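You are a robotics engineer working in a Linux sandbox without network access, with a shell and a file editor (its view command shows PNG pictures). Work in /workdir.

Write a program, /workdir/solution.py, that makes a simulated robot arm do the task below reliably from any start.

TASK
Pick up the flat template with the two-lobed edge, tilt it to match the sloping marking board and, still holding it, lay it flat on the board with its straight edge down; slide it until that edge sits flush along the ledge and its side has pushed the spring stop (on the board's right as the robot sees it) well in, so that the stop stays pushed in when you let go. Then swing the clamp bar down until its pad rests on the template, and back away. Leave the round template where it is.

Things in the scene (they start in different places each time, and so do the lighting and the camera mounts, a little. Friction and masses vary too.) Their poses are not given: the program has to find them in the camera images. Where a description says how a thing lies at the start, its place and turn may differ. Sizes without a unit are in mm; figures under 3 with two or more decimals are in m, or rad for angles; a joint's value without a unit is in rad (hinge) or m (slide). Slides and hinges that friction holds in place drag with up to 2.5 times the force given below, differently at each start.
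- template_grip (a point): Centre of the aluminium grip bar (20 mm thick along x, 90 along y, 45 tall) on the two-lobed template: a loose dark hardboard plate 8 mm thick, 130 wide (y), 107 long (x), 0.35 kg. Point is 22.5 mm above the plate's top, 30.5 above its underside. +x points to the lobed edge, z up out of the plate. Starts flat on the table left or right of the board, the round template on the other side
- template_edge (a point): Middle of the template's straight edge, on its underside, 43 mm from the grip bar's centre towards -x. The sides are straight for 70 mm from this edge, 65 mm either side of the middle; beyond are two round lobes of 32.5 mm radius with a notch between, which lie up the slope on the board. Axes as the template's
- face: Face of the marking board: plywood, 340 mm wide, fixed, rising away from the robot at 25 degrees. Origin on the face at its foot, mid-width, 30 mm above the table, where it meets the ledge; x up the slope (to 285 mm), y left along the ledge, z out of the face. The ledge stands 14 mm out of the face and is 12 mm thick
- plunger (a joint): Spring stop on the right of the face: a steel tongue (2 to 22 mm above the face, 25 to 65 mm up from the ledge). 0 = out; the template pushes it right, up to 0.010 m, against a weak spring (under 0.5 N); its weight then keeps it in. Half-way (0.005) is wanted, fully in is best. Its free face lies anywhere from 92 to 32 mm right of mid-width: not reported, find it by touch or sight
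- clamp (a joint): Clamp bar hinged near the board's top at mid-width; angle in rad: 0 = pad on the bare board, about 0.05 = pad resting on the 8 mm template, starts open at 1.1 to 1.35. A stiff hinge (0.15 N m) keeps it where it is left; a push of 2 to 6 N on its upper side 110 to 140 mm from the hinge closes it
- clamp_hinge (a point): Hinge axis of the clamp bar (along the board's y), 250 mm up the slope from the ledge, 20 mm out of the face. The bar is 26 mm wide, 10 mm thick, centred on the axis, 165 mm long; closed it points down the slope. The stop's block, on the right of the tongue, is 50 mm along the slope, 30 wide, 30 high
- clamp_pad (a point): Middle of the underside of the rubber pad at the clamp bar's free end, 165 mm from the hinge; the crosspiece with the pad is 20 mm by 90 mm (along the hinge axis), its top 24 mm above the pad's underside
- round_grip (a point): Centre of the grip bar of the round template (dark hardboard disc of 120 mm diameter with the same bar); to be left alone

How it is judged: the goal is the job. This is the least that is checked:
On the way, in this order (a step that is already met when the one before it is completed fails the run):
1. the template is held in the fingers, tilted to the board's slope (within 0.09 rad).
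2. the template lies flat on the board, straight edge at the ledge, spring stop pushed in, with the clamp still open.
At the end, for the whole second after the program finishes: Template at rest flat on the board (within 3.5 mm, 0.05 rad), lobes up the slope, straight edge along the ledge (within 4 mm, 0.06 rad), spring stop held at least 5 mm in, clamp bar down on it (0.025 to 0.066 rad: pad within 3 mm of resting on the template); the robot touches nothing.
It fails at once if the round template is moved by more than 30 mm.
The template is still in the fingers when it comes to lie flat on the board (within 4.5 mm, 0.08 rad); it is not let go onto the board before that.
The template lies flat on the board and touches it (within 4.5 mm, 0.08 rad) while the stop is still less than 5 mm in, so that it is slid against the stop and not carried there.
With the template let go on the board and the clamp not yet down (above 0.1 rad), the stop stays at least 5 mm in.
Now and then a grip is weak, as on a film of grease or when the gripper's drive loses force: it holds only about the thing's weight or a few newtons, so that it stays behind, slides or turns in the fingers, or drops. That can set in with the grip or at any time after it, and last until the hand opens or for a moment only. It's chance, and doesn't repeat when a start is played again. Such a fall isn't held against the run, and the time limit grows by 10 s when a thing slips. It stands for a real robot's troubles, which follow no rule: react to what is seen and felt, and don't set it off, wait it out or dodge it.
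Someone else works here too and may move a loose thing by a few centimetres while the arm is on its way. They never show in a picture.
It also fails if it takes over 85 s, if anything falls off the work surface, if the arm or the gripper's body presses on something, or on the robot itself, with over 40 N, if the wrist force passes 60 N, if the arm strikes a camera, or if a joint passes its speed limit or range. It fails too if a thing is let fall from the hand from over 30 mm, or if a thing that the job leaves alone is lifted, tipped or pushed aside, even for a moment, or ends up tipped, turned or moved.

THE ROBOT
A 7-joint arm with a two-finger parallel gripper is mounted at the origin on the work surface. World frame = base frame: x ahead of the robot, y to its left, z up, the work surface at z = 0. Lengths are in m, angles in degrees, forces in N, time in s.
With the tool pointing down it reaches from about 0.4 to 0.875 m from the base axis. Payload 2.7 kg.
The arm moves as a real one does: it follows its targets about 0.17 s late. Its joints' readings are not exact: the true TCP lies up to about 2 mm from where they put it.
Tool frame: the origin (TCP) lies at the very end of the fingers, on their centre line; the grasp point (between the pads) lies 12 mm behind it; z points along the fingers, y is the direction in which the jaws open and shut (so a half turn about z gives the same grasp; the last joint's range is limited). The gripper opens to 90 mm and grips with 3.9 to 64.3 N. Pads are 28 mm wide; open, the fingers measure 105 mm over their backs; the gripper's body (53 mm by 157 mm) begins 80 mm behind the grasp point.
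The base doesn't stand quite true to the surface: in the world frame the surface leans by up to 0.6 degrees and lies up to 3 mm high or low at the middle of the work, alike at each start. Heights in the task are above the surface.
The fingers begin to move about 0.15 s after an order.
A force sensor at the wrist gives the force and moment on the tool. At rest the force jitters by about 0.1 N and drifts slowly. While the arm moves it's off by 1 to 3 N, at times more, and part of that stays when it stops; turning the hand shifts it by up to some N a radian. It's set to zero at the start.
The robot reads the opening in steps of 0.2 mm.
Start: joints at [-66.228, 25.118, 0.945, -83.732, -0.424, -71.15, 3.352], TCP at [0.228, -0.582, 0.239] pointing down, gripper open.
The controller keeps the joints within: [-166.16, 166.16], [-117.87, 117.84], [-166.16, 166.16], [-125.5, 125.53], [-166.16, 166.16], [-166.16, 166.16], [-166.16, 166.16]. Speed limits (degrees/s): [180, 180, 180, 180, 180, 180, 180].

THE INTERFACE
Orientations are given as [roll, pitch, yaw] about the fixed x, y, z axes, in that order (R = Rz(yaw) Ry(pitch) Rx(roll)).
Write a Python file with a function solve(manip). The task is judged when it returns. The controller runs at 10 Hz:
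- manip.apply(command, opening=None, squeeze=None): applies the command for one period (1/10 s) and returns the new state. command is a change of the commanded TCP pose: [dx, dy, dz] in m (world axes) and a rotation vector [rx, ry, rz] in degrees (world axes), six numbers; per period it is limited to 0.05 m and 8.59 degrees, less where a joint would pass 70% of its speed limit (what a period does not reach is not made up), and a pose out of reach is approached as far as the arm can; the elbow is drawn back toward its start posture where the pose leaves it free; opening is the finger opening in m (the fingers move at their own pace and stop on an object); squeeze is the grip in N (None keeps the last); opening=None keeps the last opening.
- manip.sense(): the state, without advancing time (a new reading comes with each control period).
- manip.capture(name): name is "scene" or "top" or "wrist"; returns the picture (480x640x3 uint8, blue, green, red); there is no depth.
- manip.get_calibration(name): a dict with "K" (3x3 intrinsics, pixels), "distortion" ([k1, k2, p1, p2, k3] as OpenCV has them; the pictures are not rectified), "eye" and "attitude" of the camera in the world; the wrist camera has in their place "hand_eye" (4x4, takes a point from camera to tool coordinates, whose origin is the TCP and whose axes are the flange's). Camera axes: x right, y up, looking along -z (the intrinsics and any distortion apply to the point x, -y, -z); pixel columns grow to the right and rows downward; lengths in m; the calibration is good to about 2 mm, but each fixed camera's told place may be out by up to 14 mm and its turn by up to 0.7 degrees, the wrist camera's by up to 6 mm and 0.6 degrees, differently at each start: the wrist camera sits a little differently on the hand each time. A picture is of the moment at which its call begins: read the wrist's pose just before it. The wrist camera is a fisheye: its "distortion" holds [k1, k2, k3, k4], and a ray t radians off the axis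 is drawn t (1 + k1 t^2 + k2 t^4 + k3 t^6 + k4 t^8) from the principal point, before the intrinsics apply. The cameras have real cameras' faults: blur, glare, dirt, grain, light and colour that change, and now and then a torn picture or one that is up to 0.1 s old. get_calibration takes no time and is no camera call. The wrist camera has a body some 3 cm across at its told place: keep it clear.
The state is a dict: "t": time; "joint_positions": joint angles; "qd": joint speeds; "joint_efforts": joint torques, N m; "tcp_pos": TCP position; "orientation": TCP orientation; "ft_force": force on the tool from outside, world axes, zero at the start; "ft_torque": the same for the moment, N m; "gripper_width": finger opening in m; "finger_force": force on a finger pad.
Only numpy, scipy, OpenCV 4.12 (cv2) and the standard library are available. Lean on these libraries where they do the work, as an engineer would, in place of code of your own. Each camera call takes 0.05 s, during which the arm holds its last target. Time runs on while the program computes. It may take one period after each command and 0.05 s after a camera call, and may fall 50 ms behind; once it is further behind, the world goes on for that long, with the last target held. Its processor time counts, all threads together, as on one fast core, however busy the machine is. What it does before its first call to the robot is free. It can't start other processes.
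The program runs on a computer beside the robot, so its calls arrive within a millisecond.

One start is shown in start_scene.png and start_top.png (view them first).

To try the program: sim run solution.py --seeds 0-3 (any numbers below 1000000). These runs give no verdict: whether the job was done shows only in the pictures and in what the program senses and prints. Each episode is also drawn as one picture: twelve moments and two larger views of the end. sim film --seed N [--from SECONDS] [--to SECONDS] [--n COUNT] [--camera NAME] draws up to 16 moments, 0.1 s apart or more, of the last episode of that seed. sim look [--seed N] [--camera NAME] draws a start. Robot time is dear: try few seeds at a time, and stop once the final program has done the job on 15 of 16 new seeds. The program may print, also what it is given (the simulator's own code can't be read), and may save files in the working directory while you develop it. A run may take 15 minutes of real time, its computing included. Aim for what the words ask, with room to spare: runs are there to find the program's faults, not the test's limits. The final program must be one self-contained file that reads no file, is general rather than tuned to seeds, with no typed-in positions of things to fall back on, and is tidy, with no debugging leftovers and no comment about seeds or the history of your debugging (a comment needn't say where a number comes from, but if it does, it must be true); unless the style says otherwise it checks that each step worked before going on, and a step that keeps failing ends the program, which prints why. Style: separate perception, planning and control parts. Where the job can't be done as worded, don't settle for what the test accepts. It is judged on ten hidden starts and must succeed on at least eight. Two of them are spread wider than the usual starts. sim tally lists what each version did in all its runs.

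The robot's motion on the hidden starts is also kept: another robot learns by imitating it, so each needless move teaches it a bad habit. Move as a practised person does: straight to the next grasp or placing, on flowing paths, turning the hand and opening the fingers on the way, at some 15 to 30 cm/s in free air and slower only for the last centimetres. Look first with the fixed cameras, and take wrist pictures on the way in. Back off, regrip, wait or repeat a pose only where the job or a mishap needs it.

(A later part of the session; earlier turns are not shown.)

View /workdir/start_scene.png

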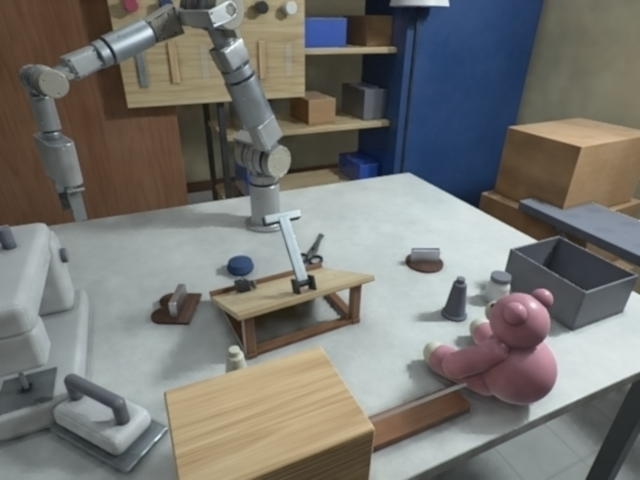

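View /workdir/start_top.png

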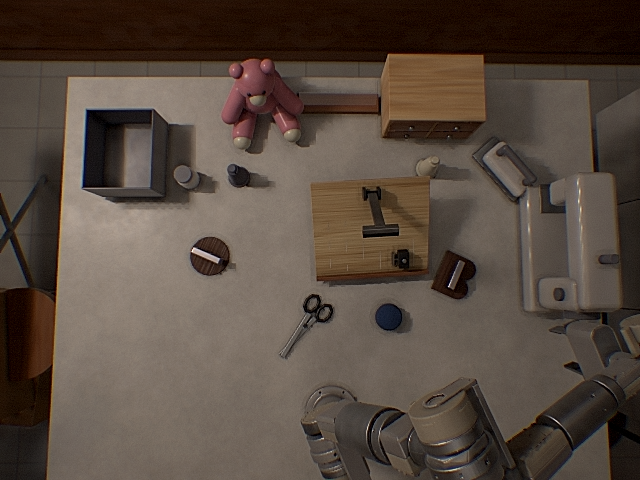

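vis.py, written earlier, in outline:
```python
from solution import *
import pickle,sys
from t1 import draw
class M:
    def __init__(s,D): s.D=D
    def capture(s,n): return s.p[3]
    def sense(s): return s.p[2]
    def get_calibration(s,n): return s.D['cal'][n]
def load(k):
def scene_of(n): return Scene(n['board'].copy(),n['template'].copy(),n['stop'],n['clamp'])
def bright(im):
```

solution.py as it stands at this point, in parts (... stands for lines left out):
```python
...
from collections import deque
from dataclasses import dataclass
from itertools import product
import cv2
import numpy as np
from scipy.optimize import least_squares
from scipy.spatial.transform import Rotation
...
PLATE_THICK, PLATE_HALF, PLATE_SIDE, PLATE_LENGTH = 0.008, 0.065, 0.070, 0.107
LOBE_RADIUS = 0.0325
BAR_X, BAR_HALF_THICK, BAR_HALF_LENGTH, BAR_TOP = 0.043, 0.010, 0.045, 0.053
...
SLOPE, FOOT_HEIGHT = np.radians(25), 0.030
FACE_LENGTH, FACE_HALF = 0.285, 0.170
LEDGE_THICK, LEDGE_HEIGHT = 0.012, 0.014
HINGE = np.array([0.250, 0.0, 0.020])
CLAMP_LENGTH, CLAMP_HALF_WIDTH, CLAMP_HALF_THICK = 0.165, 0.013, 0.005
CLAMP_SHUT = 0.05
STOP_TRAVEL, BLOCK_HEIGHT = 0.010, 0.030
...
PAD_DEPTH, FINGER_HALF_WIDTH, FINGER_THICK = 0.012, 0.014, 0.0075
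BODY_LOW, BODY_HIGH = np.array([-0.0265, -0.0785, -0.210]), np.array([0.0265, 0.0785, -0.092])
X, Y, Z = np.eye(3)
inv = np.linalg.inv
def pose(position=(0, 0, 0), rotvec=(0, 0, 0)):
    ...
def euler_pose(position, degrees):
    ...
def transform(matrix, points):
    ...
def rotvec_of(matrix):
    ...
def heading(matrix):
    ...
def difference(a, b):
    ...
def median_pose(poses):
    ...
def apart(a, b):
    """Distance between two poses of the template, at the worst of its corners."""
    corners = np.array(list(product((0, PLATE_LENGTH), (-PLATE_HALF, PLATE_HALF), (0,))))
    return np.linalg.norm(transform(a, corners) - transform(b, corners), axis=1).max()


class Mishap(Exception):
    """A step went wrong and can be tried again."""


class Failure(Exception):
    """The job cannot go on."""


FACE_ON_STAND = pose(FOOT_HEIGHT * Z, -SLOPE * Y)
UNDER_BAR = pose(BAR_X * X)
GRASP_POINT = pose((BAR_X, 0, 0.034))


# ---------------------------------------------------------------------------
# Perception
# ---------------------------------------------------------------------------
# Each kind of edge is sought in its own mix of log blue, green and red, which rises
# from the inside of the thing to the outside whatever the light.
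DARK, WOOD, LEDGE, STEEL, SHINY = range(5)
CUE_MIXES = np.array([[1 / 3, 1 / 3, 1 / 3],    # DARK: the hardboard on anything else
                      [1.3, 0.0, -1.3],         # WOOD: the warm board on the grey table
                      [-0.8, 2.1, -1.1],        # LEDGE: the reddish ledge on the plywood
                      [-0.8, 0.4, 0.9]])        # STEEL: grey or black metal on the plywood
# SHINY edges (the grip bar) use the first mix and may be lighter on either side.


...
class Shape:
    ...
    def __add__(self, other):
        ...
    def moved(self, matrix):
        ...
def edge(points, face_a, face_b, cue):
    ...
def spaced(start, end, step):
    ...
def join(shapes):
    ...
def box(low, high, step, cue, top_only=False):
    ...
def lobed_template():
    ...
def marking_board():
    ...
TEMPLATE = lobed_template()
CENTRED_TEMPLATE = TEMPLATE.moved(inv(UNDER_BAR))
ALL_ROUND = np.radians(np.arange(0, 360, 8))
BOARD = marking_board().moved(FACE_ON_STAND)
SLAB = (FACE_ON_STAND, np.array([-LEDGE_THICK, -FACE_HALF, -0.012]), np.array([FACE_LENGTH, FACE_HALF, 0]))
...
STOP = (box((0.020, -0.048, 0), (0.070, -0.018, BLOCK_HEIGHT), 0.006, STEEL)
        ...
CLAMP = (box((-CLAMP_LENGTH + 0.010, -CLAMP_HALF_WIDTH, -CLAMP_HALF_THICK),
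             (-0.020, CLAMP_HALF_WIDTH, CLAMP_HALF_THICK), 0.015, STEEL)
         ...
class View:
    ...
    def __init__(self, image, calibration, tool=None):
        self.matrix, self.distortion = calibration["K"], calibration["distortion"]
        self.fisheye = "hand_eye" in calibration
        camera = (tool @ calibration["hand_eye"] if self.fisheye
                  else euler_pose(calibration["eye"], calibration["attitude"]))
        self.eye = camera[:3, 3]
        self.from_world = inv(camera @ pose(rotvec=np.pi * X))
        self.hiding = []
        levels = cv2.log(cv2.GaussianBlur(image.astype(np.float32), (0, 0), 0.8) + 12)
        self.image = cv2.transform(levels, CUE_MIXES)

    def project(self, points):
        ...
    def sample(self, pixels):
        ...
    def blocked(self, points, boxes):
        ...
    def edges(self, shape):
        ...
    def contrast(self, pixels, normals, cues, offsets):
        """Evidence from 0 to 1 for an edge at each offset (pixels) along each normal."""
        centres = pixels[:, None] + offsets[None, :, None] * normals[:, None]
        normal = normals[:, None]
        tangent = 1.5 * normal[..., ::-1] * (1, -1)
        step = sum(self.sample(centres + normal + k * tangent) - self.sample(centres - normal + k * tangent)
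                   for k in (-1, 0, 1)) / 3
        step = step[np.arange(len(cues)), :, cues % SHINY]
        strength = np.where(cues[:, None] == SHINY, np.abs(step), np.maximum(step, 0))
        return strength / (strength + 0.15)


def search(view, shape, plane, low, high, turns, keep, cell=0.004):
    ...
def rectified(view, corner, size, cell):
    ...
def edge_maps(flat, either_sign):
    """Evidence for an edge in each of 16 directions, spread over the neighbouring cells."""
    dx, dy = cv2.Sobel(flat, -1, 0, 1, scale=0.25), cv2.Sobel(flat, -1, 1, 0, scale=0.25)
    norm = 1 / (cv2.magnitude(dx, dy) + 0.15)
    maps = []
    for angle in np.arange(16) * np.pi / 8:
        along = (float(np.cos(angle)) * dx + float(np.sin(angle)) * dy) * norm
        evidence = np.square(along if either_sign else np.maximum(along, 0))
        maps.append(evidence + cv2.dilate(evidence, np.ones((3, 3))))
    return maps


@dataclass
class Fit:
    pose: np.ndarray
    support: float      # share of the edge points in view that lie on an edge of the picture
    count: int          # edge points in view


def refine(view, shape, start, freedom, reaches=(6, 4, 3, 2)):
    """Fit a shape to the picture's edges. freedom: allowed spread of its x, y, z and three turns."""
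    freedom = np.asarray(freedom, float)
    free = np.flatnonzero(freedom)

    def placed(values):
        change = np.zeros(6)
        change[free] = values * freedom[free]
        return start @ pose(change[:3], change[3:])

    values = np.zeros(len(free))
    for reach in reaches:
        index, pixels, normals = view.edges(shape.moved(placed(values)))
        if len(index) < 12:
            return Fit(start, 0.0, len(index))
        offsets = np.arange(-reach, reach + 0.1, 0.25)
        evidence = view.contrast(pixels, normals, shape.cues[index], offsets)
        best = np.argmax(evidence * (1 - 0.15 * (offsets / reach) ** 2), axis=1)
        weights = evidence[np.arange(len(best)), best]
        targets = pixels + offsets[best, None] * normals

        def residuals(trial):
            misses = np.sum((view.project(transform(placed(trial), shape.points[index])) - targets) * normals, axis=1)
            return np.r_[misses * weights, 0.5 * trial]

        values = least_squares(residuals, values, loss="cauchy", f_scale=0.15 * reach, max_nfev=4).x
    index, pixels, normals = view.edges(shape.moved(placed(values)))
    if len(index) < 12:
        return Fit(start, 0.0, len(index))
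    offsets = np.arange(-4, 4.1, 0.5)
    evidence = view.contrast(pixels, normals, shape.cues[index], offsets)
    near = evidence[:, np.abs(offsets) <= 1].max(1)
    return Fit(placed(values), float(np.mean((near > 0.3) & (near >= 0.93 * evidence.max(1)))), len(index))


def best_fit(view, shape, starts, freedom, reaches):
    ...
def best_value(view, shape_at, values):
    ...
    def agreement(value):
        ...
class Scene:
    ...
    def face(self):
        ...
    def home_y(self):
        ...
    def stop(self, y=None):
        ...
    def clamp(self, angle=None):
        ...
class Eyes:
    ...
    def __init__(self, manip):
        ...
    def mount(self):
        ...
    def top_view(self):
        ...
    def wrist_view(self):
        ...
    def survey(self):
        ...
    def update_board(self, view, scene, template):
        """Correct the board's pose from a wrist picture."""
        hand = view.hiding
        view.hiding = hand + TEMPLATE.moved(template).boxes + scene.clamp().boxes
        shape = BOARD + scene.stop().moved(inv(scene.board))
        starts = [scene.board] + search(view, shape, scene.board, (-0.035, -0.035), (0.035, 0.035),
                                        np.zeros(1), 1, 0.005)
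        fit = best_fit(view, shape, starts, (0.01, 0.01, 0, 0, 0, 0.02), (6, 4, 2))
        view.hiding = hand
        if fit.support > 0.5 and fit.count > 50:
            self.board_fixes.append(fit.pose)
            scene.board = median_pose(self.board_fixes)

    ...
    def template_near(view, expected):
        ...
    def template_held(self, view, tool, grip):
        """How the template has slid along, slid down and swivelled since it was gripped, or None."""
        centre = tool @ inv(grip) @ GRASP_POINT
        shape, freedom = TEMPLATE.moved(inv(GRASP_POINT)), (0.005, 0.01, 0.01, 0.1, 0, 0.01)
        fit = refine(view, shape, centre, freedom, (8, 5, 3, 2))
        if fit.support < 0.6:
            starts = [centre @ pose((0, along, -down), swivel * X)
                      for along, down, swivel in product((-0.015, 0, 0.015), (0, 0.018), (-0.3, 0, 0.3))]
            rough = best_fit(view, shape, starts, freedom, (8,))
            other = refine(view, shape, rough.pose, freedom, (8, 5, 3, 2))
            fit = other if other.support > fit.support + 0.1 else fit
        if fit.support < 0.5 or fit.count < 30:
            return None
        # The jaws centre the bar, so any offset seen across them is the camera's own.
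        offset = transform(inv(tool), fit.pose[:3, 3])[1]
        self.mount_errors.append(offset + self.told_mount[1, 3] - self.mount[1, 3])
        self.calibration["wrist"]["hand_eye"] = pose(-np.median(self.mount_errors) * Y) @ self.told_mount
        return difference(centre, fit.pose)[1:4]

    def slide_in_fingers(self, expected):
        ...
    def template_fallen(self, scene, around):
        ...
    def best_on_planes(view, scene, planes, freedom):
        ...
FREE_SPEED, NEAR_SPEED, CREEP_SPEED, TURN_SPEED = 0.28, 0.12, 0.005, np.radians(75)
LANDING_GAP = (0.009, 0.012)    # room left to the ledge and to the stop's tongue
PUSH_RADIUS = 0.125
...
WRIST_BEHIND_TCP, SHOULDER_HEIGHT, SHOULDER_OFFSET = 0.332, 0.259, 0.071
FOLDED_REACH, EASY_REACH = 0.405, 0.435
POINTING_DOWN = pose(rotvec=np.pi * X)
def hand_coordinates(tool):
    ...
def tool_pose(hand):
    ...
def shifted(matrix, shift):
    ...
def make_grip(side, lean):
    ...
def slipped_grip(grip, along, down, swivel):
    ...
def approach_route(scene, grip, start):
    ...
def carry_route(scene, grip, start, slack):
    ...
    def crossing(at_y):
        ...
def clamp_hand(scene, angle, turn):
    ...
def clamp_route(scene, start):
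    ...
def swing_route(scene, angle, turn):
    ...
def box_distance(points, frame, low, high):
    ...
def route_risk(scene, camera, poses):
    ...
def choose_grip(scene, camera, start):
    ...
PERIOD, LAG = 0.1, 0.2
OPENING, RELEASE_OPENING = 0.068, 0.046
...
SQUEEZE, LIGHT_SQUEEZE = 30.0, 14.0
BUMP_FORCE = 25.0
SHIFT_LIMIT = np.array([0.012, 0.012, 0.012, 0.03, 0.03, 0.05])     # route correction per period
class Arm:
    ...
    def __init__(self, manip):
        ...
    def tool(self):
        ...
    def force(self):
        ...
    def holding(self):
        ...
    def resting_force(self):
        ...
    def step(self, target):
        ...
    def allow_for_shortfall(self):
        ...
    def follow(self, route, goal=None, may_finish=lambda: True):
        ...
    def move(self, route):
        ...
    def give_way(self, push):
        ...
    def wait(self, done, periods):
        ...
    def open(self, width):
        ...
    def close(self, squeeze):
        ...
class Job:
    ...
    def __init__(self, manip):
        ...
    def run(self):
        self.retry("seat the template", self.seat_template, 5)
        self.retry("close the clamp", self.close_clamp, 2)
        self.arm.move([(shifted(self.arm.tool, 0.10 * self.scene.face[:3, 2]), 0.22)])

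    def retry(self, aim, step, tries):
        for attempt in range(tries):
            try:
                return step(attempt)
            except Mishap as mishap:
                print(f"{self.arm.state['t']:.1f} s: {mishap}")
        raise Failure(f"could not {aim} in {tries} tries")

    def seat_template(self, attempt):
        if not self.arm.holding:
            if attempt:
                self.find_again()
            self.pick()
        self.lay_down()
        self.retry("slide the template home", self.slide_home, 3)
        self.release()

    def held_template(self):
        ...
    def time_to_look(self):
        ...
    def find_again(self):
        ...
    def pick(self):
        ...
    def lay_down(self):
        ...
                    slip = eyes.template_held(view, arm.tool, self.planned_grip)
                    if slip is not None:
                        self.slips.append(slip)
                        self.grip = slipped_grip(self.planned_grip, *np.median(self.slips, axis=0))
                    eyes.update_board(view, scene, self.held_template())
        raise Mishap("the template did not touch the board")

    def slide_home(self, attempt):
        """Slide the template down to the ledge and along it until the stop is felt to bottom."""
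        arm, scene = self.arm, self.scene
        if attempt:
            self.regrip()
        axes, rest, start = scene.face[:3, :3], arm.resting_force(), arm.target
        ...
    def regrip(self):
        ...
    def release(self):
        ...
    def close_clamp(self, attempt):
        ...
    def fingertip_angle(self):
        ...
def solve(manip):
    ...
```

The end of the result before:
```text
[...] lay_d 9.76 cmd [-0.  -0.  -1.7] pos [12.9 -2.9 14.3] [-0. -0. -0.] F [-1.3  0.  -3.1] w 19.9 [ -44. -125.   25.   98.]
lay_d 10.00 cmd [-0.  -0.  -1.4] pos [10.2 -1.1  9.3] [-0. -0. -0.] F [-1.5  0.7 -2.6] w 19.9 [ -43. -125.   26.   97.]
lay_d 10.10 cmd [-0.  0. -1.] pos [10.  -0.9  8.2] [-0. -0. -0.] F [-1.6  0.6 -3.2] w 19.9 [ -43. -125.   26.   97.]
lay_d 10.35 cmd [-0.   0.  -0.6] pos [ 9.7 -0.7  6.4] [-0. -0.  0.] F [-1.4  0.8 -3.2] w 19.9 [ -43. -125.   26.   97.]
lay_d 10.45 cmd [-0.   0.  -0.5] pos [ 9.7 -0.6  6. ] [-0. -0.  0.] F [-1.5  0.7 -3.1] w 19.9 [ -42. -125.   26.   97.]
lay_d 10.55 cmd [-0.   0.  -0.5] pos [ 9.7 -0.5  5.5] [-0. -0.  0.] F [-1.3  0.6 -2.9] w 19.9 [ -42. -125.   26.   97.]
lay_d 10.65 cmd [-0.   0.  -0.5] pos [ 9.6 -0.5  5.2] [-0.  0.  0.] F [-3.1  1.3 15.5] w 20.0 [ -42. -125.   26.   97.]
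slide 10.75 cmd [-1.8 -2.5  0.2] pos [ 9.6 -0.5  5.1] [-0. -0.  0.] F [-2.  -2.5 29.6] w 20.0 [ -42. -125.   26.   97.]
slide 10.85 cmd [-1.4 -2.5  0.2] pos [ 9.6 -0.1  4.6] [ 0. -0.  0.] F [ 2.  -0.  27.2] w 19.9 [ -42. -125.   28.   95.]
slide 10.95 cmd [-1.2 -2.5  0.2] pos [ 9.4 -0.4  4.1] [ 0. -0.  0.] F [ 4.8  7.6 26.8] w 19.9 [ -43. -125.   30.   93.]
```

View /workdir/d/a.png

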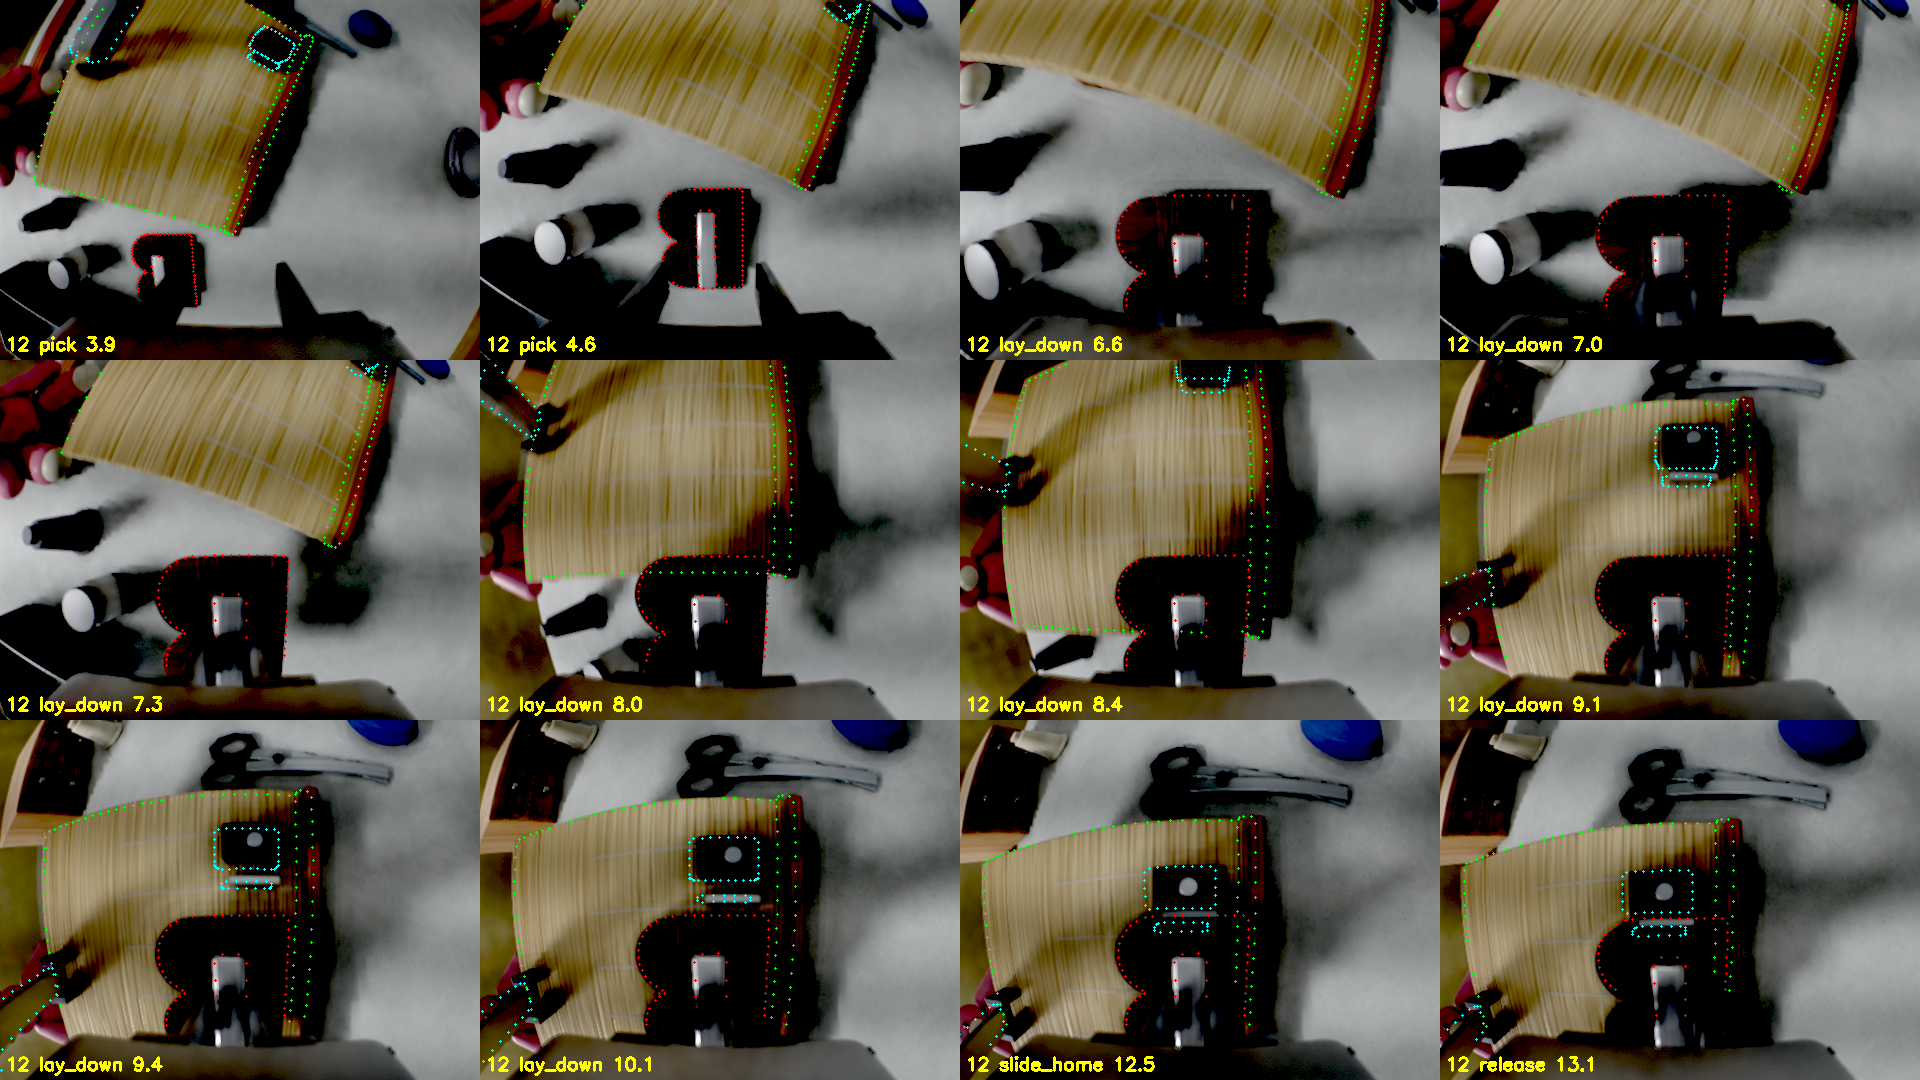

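```bash
cd /workdir; python3 - <<'E'
s=open('solution.py').read()
def between(a,b,new):
    global s
    i=s.index(a); j=s.index(b,i); s=s[:i]+new+s[j:]
def rep(a,b):
    global s
    assert a in s,a
    s=s.replace(a,b)
rep("""    count: int          # edge points in view
""","""    count: int          # edge points in view
    strength: float = 0.0   # mean evidence for an edge at these points
""")
rep("""    return Fit(placed(values), float(np.mean((near > 0.3) & (near >= 0.93 * evidence.max(1)))), len(index))""",
"""    on_edge = (near > 0.3) & (near >= 0.93 * evidence.max(1))
    return Fit(placed(values), on_edge.mean(), len(index), near.mean())""")
rep("        if fit.support < 0.6:\n            starts = [centre","        if fit.support < 0.45:\n            starts = [centre")
rep("if fit.support < 0.5 or fit.count < 30","if fit.support < 0.45 or fit.count < 30")
open('solution.py','w').write(s)
E
cat > rp.py <<'E'
from vis import *
import time
def variant(zf,K,proj,key,cell=0.005,reaches=(6,4,2)):
  def update_board(self, view, scene, template):
    hand = view.hiding
    view.hiding = hand + TEMPLATE.moved(template).boxes + scene.clamp().boxes
    shape = BOARD + scene.stop().moved(inv(scene.board))
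    starts = search(view, shape, scene.board, (-0.03, -0.03), (0.03, 0.03), np.zeros(1), 1, cell)
    starts += [scene.board@pose(dx*X) for dx in K]
    fit = max((refine(view, shape, st, (0.01, 0.01, zf, 0, 0, 0.02), reaches) for st in starts),key=lambda f:getattr(f,key))
    view.hiding = hand
    if fit.support > 0.5 and fit.count > 50:
        P=fit.pose
        if proj==1: ray=view.eye-transform(P,(0.03,0,0.04)); P=pose(-ray*P[2,3]/ray[2])@P
        else: P=pose(-P[2,3]*Z)@P
        self.board_fixes.append(P); scene.board = median_pose(self.board_fixes)
  return update_board
V={'base':variant(0,[0],0,'support'),'str':variant(0,[0],0,'strength'),'z':variant(.005,[0],1,'strength'),'zdrop':variant(.005,[0],0,'strength'),'z3':variant(.005,[-.006,0,.006],1,'strength'),'z10':variant(.015,[0],1,'strength')}
def replay(k,fn,verbose=False):
    D,m,e=load(k); L=D['LOG']; e.calibration=dict(top=D['cal']['top'],wrist=dict(D['cal']['wrist']))
    m.p=D['PIC'][0]; sc=e.survey(); g0=[l for l in L if l[0]=='pick'][0][3]['grip']; sl=[l for l in L if l[0]=='slide_home']
    end=[l for l in L if l[0] in('release','seat_template')][0]; Te=euler_pose(end[2]['tcp_pos'],end[2]['orientation']); ys=[0]; tr=[]; tm=0
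    for p in D['PIC'][1:]:
        if p[2]['t']>sl[0][2]['t']: break
        m.p=p; T=euler_pose(p[2]['tcp_pos'],p[2]['orientation']); v=e.wrist_view(); tp=p[4]['template']
        if p[0]=='lay_down':
            r=e.template_held(v,T,g0); tp=T@inv(g0)
            if r is not None: ys.append(r[0])
        t0=time.process_time(); fn(e,v,sc,tp); tm=max(tm,time.process_time()-t0)
        d=difference(sc.face,Te@inv(g0)); tr.append([d[0]*1e3,(d[1]+np.median(ys[-3:])-sc.home_y)*1e3,np.degrees(d[5])])
    return np.array(tr),tm
if __name__=='__main__':
  for name,fn in V.items():
    R=[replay(k,fn) for k in sys.argv[1:]]
    print(name,'x',np.array([r[0][-1,0] for r in R]),'worst x late',np.array([np.abs(r[0][-6:,0]).max() for r in R]),'y',np.array([r[0][-1,1] for r in R]),'%.3f'%max(r[1] for r in R))
E
OMP_NUM_THREADS=1 python3 rp.py 0 1 2 9 15 3 6 11 12
```

```text
base x [-1.8  0.8 -0.3 -0.3 -0.2 -0.1 -1.4 -2.  -8.5] worst x late [ 2.3 15.7 11.4  1.6  1.4  9.3  2.   3.3  8.5] y [-0.3 -1.1 -2.6 -3.1 -4.5 -2.5 -2.2 -4.8 -1.6] 0.048
str x [-1.8  0.8 -0.3 -0.3 -0.2 -0.4 -1.5 -2.  -1.3] worst x late [ 2.3 15.7 11.4  1.6  1.4  9.4  2.1  3.2  1.3] y [-0.4 -1.1 -2.6 -3.  -4.5 -2.7 -2.2 -4.8 -1.2] 0.048
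z x [-0.9  0.9  0.3  0.   0.1 -0.1 -1.6 -3.3 -1.4] worst x late [ 2.6 15.4 11.4  2.9  2.7  9.3  2.1  4.9  1.4] y [-4.6 -1.3  0.  -0.6 -2.5 -1.9 -1.4 -0.7 -0.4] 0.050
zdrop x [-2.2  0.8 -1.3 -0.6 -1.2 -0.1 -1.2 -2.1 -0.8] worst x late [ 2.2 16.1 11.4  1.3  1.7  1.6  1.8  2.7  1. ] y [-1.8 -1.1 -0.6 -2.3 -3.5 -0.  -1.6 -3.  -0.7] 0.048
z3 x [-0.6  0.8  0.2 -0.4  0.1 -0.  -1.5 -3.2 -1.9] worst x late [ 2.8 10.6 11.4  2.7  2.3  9.4  2.5  4.9  1.9] y [-4.4 -1.2 -0.2 -1.8 -2.6 -1.8 -1.5 -0.5 -0.4] 0.077
z10 x [-0.8  0.9  0.3 -0.1  0.1 -0.  -1.7 -3.3 -1.4] worst x late [ 2.8 15.4 11.4  3.2  2.9  6.1  2.4  4.9  1.5] y [-4.5 -1.2  0.1 -1.2 -2.3 -1.8 -1.1 -0.6 -0.6] 0.048
```

```bash
cd /workdir; cat > rp2.py <<'E'
from rp import *
for k in sys.argv[1:]:
    tr,_=replay(k,V['zdrop']); D,m,e=load(k); F=[l for l in D['LOG'] if l[0]=='slide_home'][0][3]['board']
    ys=[transform(inv(F),p[2]['tcp_pos'])[1]*1e3 for p in D['PIC'][1:len(tr)+1]]
    print(k,' '.join('%d:%.0f'%(y,x) for y,x in zip(ys,tr[:,0])))
E
OMP_NUM_THREADS=1 python3 rp2.py 0 1 2 9 15 3 6 11 12; python3 vis.py 2:2.5,5,6,6.5,7,7.5,8,8.5 1:3.9,4.7,7,7.4,7.7,8.1,8.4,8.8
```

View /workdir/d/a.png

```text
0 -454:-8 -386:-8 -322:12 -297:13 -308:13 -298:13 -284:13 -270:13 -256:8 -236:8 -194:4 -133:1 -73:1 -14:-0 33:-2 42:-2 39:-2
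1 182:6 259:-16 305:-16 305:-16 293:-16 255:-16 199:-14 140:-14 84:-11 28:-5 2:1
2 -357:-11 -302:-11 -264:-11 -262:-11 -260:-11 -262:-11 -256:-11 -236:-11 -188:-11 -126:-11 -64:-0 -5:-1 32:-1 34:-1 29:-1
9 -378:-12 -320:-12 -275:-8 -266:-3 -269:1 -271:1 -271:1 -264:1 -254:1 -245:1 -218:1 -161:1 -99:1 -39:1 18:0 38:-0 40:-0 41:-1
15 143:-4 195:-2 262:-1 291:0 284:1 283:1 279:10 271:9 262:10 253:1 228:-0 168:-1 107:-1 46:-2 -2:-2 -5:-1
3 -449:4 -401:3 -339:5 -314:1 -321:5 -315:2 -294:2 -276:2 -256:2 -232:2 -181:2 -120:2 -59:2 -1:1 17:1 13:1 13:-0
6 -408:2 -340:2 -276:2 -262:2 -267:2 -267:2 -269:2 -265:16 -258:16 -247:11 -241:12 -230:6 -183:2 -122:2 -63:1 -6:-0 24:-1 26:-1 27:-2 21:-1
11 116:3 178:5 219:3 227:2 221:2 221:2 224:1 220:1 216:-0 212:1 210:1 202:1 197:1 162:1 103:1 65:-3 50:-2
12 163:-10 225:-12 270:-10 282:-12 276:-12 275:-10 273:-10 254:-1 214:-1 154:-1 90:-1 47:-1 7:-1 -5:-1 -3:-1
```

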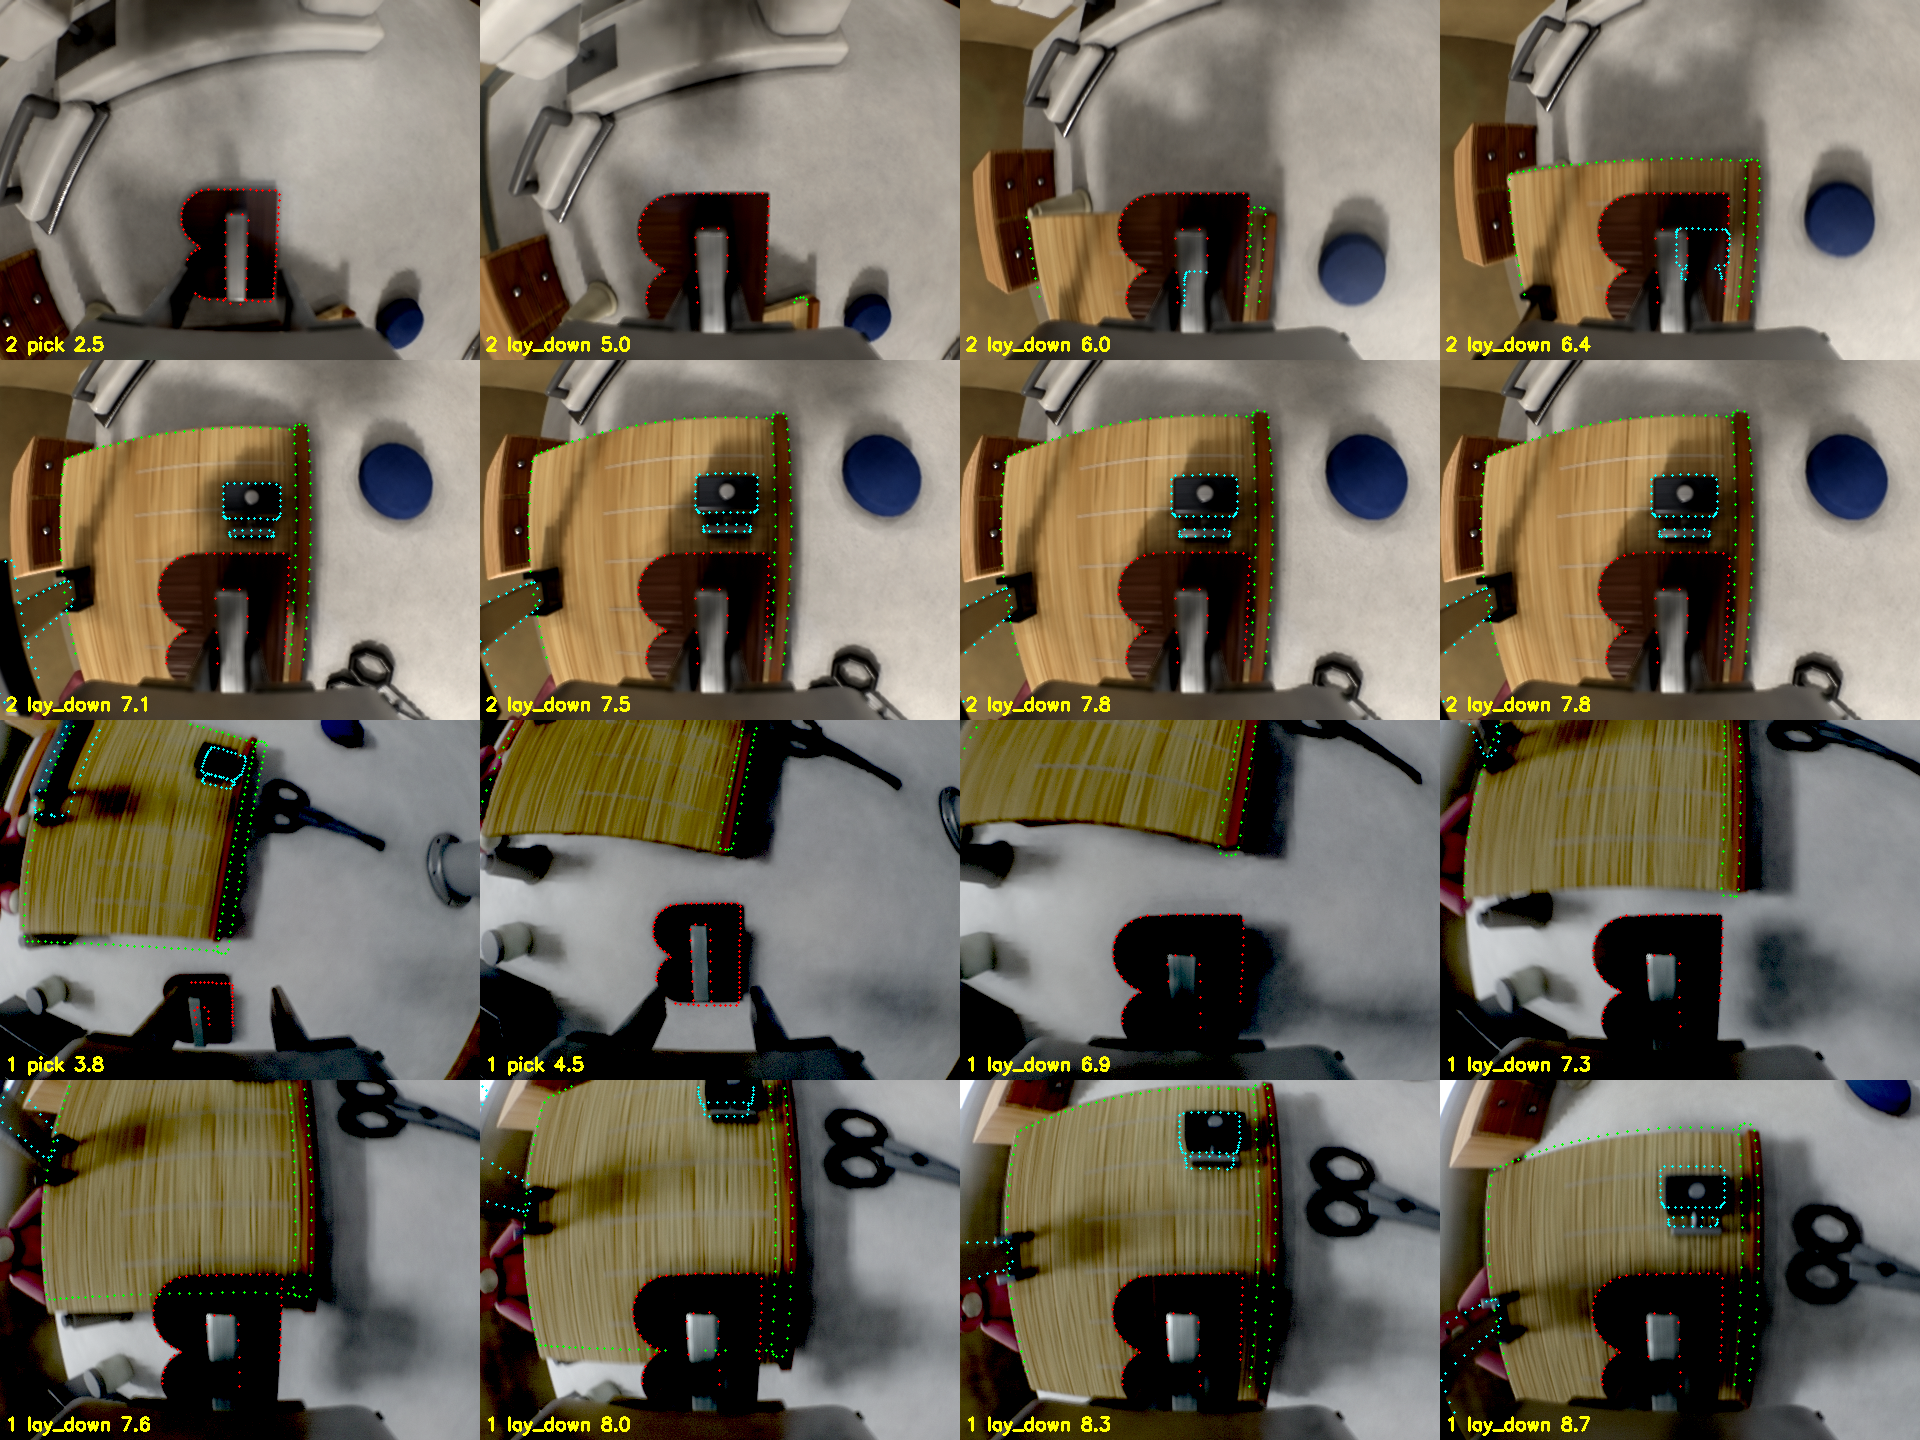

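```bash
cd /workdir; cat > rp3.py <<'E'
import sys,importlib,types,numpy as np
from multiprocessing import Pool
src=open('solution.py').read()
def mk(mods):
    s=src
    for a,b in mods:
        assert a in s,a
        s=s.replace(a,b)
    return s
base=[("(0.01, 0.01, 0, 0, 0, 0.02), (6, 4, 2))","(0.01, 0.01, 0.005, 0, 0, 0.02), (6, 4, 2))"),("fit = best_fit(view, shape, starts, (0.01, 0.01, 0.005, 0, 0, 0.02), (6, 4, 2))","fit=max((refine(view,shape,st,(0.01, 0.01, 0.005, 0, 0, 0.02), (6, 4, 2)) for st in starts),key=lambda f:f.strength); fit.pose[2,3]=0")]
c30=[("fit.count > 50","fit.count > 30")]
sat=[("strength / (strength + 0.15)","strength / (strength + 0.3)"),("near > 0.3","near > 0.18"),("+ 0.15)\n    maps","+ 0.3)\n    maps")]
wide=[("tangent = 1.5 * normal[..., ::-1] * (1, -1)","tangent = 1.5 * normal[..., ::-1] * (1, -1); normal=normal*1.6")]
off=[("0.8) + 12)","0.8) + 25)")]
led=[("[-0.8, 2.1, -1.1]","[-0.4, 2.2, -1.8]")]
led2=[("[-0.8, 2.1, -1.1]","[0.0, 2.2, -1.8]")]
wood=[("[1.3, 0.0, -1.3]","[0.8, 0.6, -1.4]")]
V=dict(base=base,c30=base+c30,sat=base+c30+sat,wide=base+c30+wide,off=base+c30+off,led=base+c30+led,led2=base+c30+led2,wood=base+c30+wood,ledwood=base+c30+led+wood,all=base+c30+led+wood+sat,allw=base+c30+led+wood+wide)
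def run(name):
    mod=types.ModuleType('solution'); sys.modules['solution']=mod; exec(mk(V[name]),mod.__dict__)
    for n in('vis','rp'): sys.modules.pop(n,None)
    import rp
    fin=[];wor=[];yy=[]
    for k in sys.argv[1:]:
        tr,_=rp.replay(k,mod.Eyes.update_board); D,m,e=rp.load(k); F=[l for l in D['LOG'] if l[0]=='slide_home'][0][3]['board']
        ys=np.array([mod.transform(mod.inv(F),p[2]['tcp_pos'])[1] if p[0]=='lay_down' else 1 for p in D['PIC'][1:len(tr)+1]])
        x=tr[np.abs(ys)<0.2,0]; wor.append(x[np.abs(x).argmax()]); fin.append(tr[-1,0]); yy.append(tr[-1,1])
    return f'{name:8s} fin {np.round(fin)} worst {np.round(wor)} y {np.round(yy)}'
with Pool(4) as p: print('\n'.join(p.map(run,list(V),1)))
E
OMP_NUM_THREADS=1 python3 rp3.py 0 1 2 9 15 3 6 11 12
```

```text
base     fin [-2.  1. -1. -1. -1. -0. -1. -2. -1.] worst [  5. -14. -11.   1.  -2.   2.   2.  -3.  -1.] y [-2. -1. -1. -2. -4. -0. -2. -4. -1.]
c30      fin [-2.  1. -1. -1. -1. -0. -1. -3. -1.] worst [  4. -14. -11.   2.  -2.   1.   2. -11.  -1.] y [-2. -1. -1. -1. -4.  0. -2. -3. -1.]
sat      fin [-2.  1. -1. -1. -2.  0. -1. -3. -1.] worst [  4. -14. -12.   1.  -2.   7.   3. -11.  -1.] y [-2. -1. -1. -2. -3. -4. -2.  1. -1.]
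wide     fin [-2.  1. -2. -1. -1. -0. -1. -3. -1.] worst [  5. -11. -12.   2.  -1.   7.   2.  -5.  -1.] y [-2. -1.  1. -3. -3. -1. -3. -0. -1.]
off      fin [-2.  1. -2. -1. -1.  0. -1. -3. -1.] worst [  4. -12. -11.   1.  -2.   6.   2.  -5.  -1.] y [-1. -1.  1. -3. -3. -4. -1.  1. -1.]
led      fin [-3. -5. -1. -1. -2.  0. -1. -3. -0.] worst [  4. -14. -11.   2.  -3.   6.   4. -10.  -1.] y [-2. -2. -1. -3. -3. -1. -2.  1. -1.]
led2     fin [-2.  1. -1. -1. -2.  0. -1. -2. -0.] worst [  5. -11. -11.   2.  -3.   6.   2.  -4.  -1.] y [-2. -1. -1. -2. -3. -0. -2. -2. -1.]
wood     fin [-2.  1. -2. -1. -1.  1. -1. -3. -1.] worst [  5. -14. -11.   1.  -1.   8.  -2.  -9.  -1.] y [-2. -1. -0. -2. -3. -4. -2. -0. -1.]
ledwood  fin [-2.  1. -1. -1. -1.  1. -1. -3. -1.] worst [  5. -14. -11.   2.  -2.   2.   3.  -5.  -2.] y [-2. -1. -1. -2. -3. -4. -2. -0. -1.]
all      fin [-2.  1. -1. -1. -1.  1. -1. -3. -1.] worst [  6. -14. -11.   2.  -2.  10.   3.  -6.  -1.] y [-2. -1. -1. -2. -3. -6. -2. -0. -1.]
allw     fin [-2.  1. -2. -1. -1.  0. -1. -3.  0.] worst [  5. -15. -11.   1.  -2.   6.   3.  -5.  -1.] y [-2. -1.  1. -3. -3. -2. -2.  0. -1.]
```

```bash
cd /workdir; cat > dbg.py <<'E'
from vis import *
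k=sys.argv[1]; D,m,e=load(k); L=D['LOG']; g0=[l for l in L if l[0]=='pick'][0][3]['grip']
n=[l for l in L if l[0]=='slide_home'][0][3]; sc=scene_of(n); out=[]
for p in D['PIC'][1:12]:
    m.p=p; v=e.wrist_view(); T=euler_pose(p[2]['tcp_pos'],p[2]['orientation']); tp=T@inv(g0) if p[0]=='lay_down' else p[4]['template']
    v.hiding+=TEMPLATE.moved(tp).boxes+sc.clamp().boxes; sh=BOARD+sc.stop().moved(inv(sc.board))
    st=search(v,sh,sc.board,(-.03,-.03),(.03,.03),np.zeros(1),1,.005)+[sc.board@pose(dx*X) for dx in(-.01,0,.01)]
    F=[refine(v,sh,s,(.01,.01,.005,0,0,.02),(6,4,2)) for s in st]
    print(p[0],round(p[2]['t'],1),difference(sc.board,st[0])[:2]*1e3,[f"{difference(sc.board,f.pose)[:3]*1e3} {np.degrees(difference(sc.board,f.pose)[5]):.1f} {f.support:.2f} {f.strength:.2f} {f.count}" for f in F])
    im=bright(p[3]); draw(im,v,sh,F[0].pose,(0,255,0)); out.append(cv2.resize(im[:320,130:450],None,fx=2,fy=2))
tile(out[4:10],3)
E
python3 dbg.py 1
```

View /workdir/d/a.png

```text
pick 3.8 [10.  5.] ['[12.2  5.  -3.2] -0.2 0.48 0.50 169', '[ 3.   4.3 -4.7] 0.0 0.55 0.52 169', '[ 3.   3.  -4.5] 0.1 0.59 0.52 167', '[12.2  2.4 -4.5] -0.2 0.47 0.50 167']
pick 4.2 [10.  5.] ['[13.4  3.7 -3.8] -0.1 0.74 0.64 69', '[-11.1   1.    9.6] 2.4 0.27 0.25 63', '[2.2 3.6 2.9] -0.2 0.45 0.41 66', '[13.4  3.7 -3.8] -0.1 0.74 0.64 69']
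pick 4.5 [25. 10.] ['[27.   8.   0.1] 0.0 0.60 0.58 45', '[-20.9  -0.1   9.1] -1.5 0.17 0.19 42', '[ 7.2  6.3 -5.7] 0.2 0.41 0.39 46', '[11.8  6.1 -4.9] 2.1 0.36 0.34 47']
pick 4.9 [15. -0.] ['[12.7  0.  -1.2] -0.5 0.82 0.75 38', '[-7.2  7.6  0.8] 0.0 0.25 0.17 40', '[ 3.7 -0.4  3.4] 0.2 0.47 0.43 38', '[12.4 -0.2 -1.6] -0.5 0.82 0.75 38']
lay_down 6.9 [15. -5.] ['[11.4 -4.2  4.5] -1.4 0.97 0.74 37', '[-12.5  -3.2  -1.7] 0.3 0.36 0.21 39', '[ 4.2 -1.6 -7. ] -0.5 0.38 0.41 39', '[13.7  1.5  6. ] 1.5 0.66 0.56 38']
lay_down 7.3 [10.  0.] ['[7.2 0.2 5.8] -0.2 0.65 0.70 49', '[-3.4 -4.9 -6.2] 0.4 0.48 0.35 50', '[2.8 0.  7.2] -0.7 0.63 0.60 49', '[7.2 0.2 5.8] -0.2 0.65 0.70 49']
lay_down 7.6 [  5. -30.] ['[ 10.5 -34.4  -1. ] 1.9 0.49 0.55 78', '[-2.8  2.3 -7. ] 0.6 0.38 0.34 95', '[ 1.2 -0.2  1.8] 1.0 0.65 0.54 84', '[ 7.6  0.1 -0.2] 1.2 0.60 0.59 88']
lay_down 8.0 [ 5. -0.] ['[ 1.4 -1.4  2.2] -0.2 0.48 0.49 132', '[-6.4 -1.  -1.6] -0.3 0.27 0.28 132', '[ 1.2 -1.4  2.2] -0.2 0.48 0.49 132', '[ 5.1 -0.6  0.4] -0.0 0.41 0.48 135']
lay_down 8.3 [  5. -10.] ['[ 5.8 -9.3 -1.6] -1.1 0.53 0.56 159', '[-9.3 -3.8  4.2] 0.5 0.38 0.36 154', '[ 0.8 -7.6  2.4] 0.2 0.56 0.56 154', '[ 7.  -8.4  1. ] -0.2 0.48 0.49 156']
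lay_down 8.7 [0. 0.] ['[-1.1  0.3  1.9] 0.2 0.66 0.58 143', '[-5.5  1.3  2.9] 0.2 0.57 0.50 142', '[-1.1  0.3  1.9] 0.2 0.66 0.58 143', '[ 5.4  0.1 -0.7] -0.8 0.62 0.54 142']
lay_down 9.0 [ 5. -0.] ['[-1.3  0.8  2.2] 0.2 0.62 0.53 136', '[-9.9  1.4  3.3] 0.5 0.51 0.43 134', '[-1.4  0.9  2.1] 0.1 0.64 0.54 136', '[10.1 -0.4 -0.6] -0.5 0.49 0.41 136']
```

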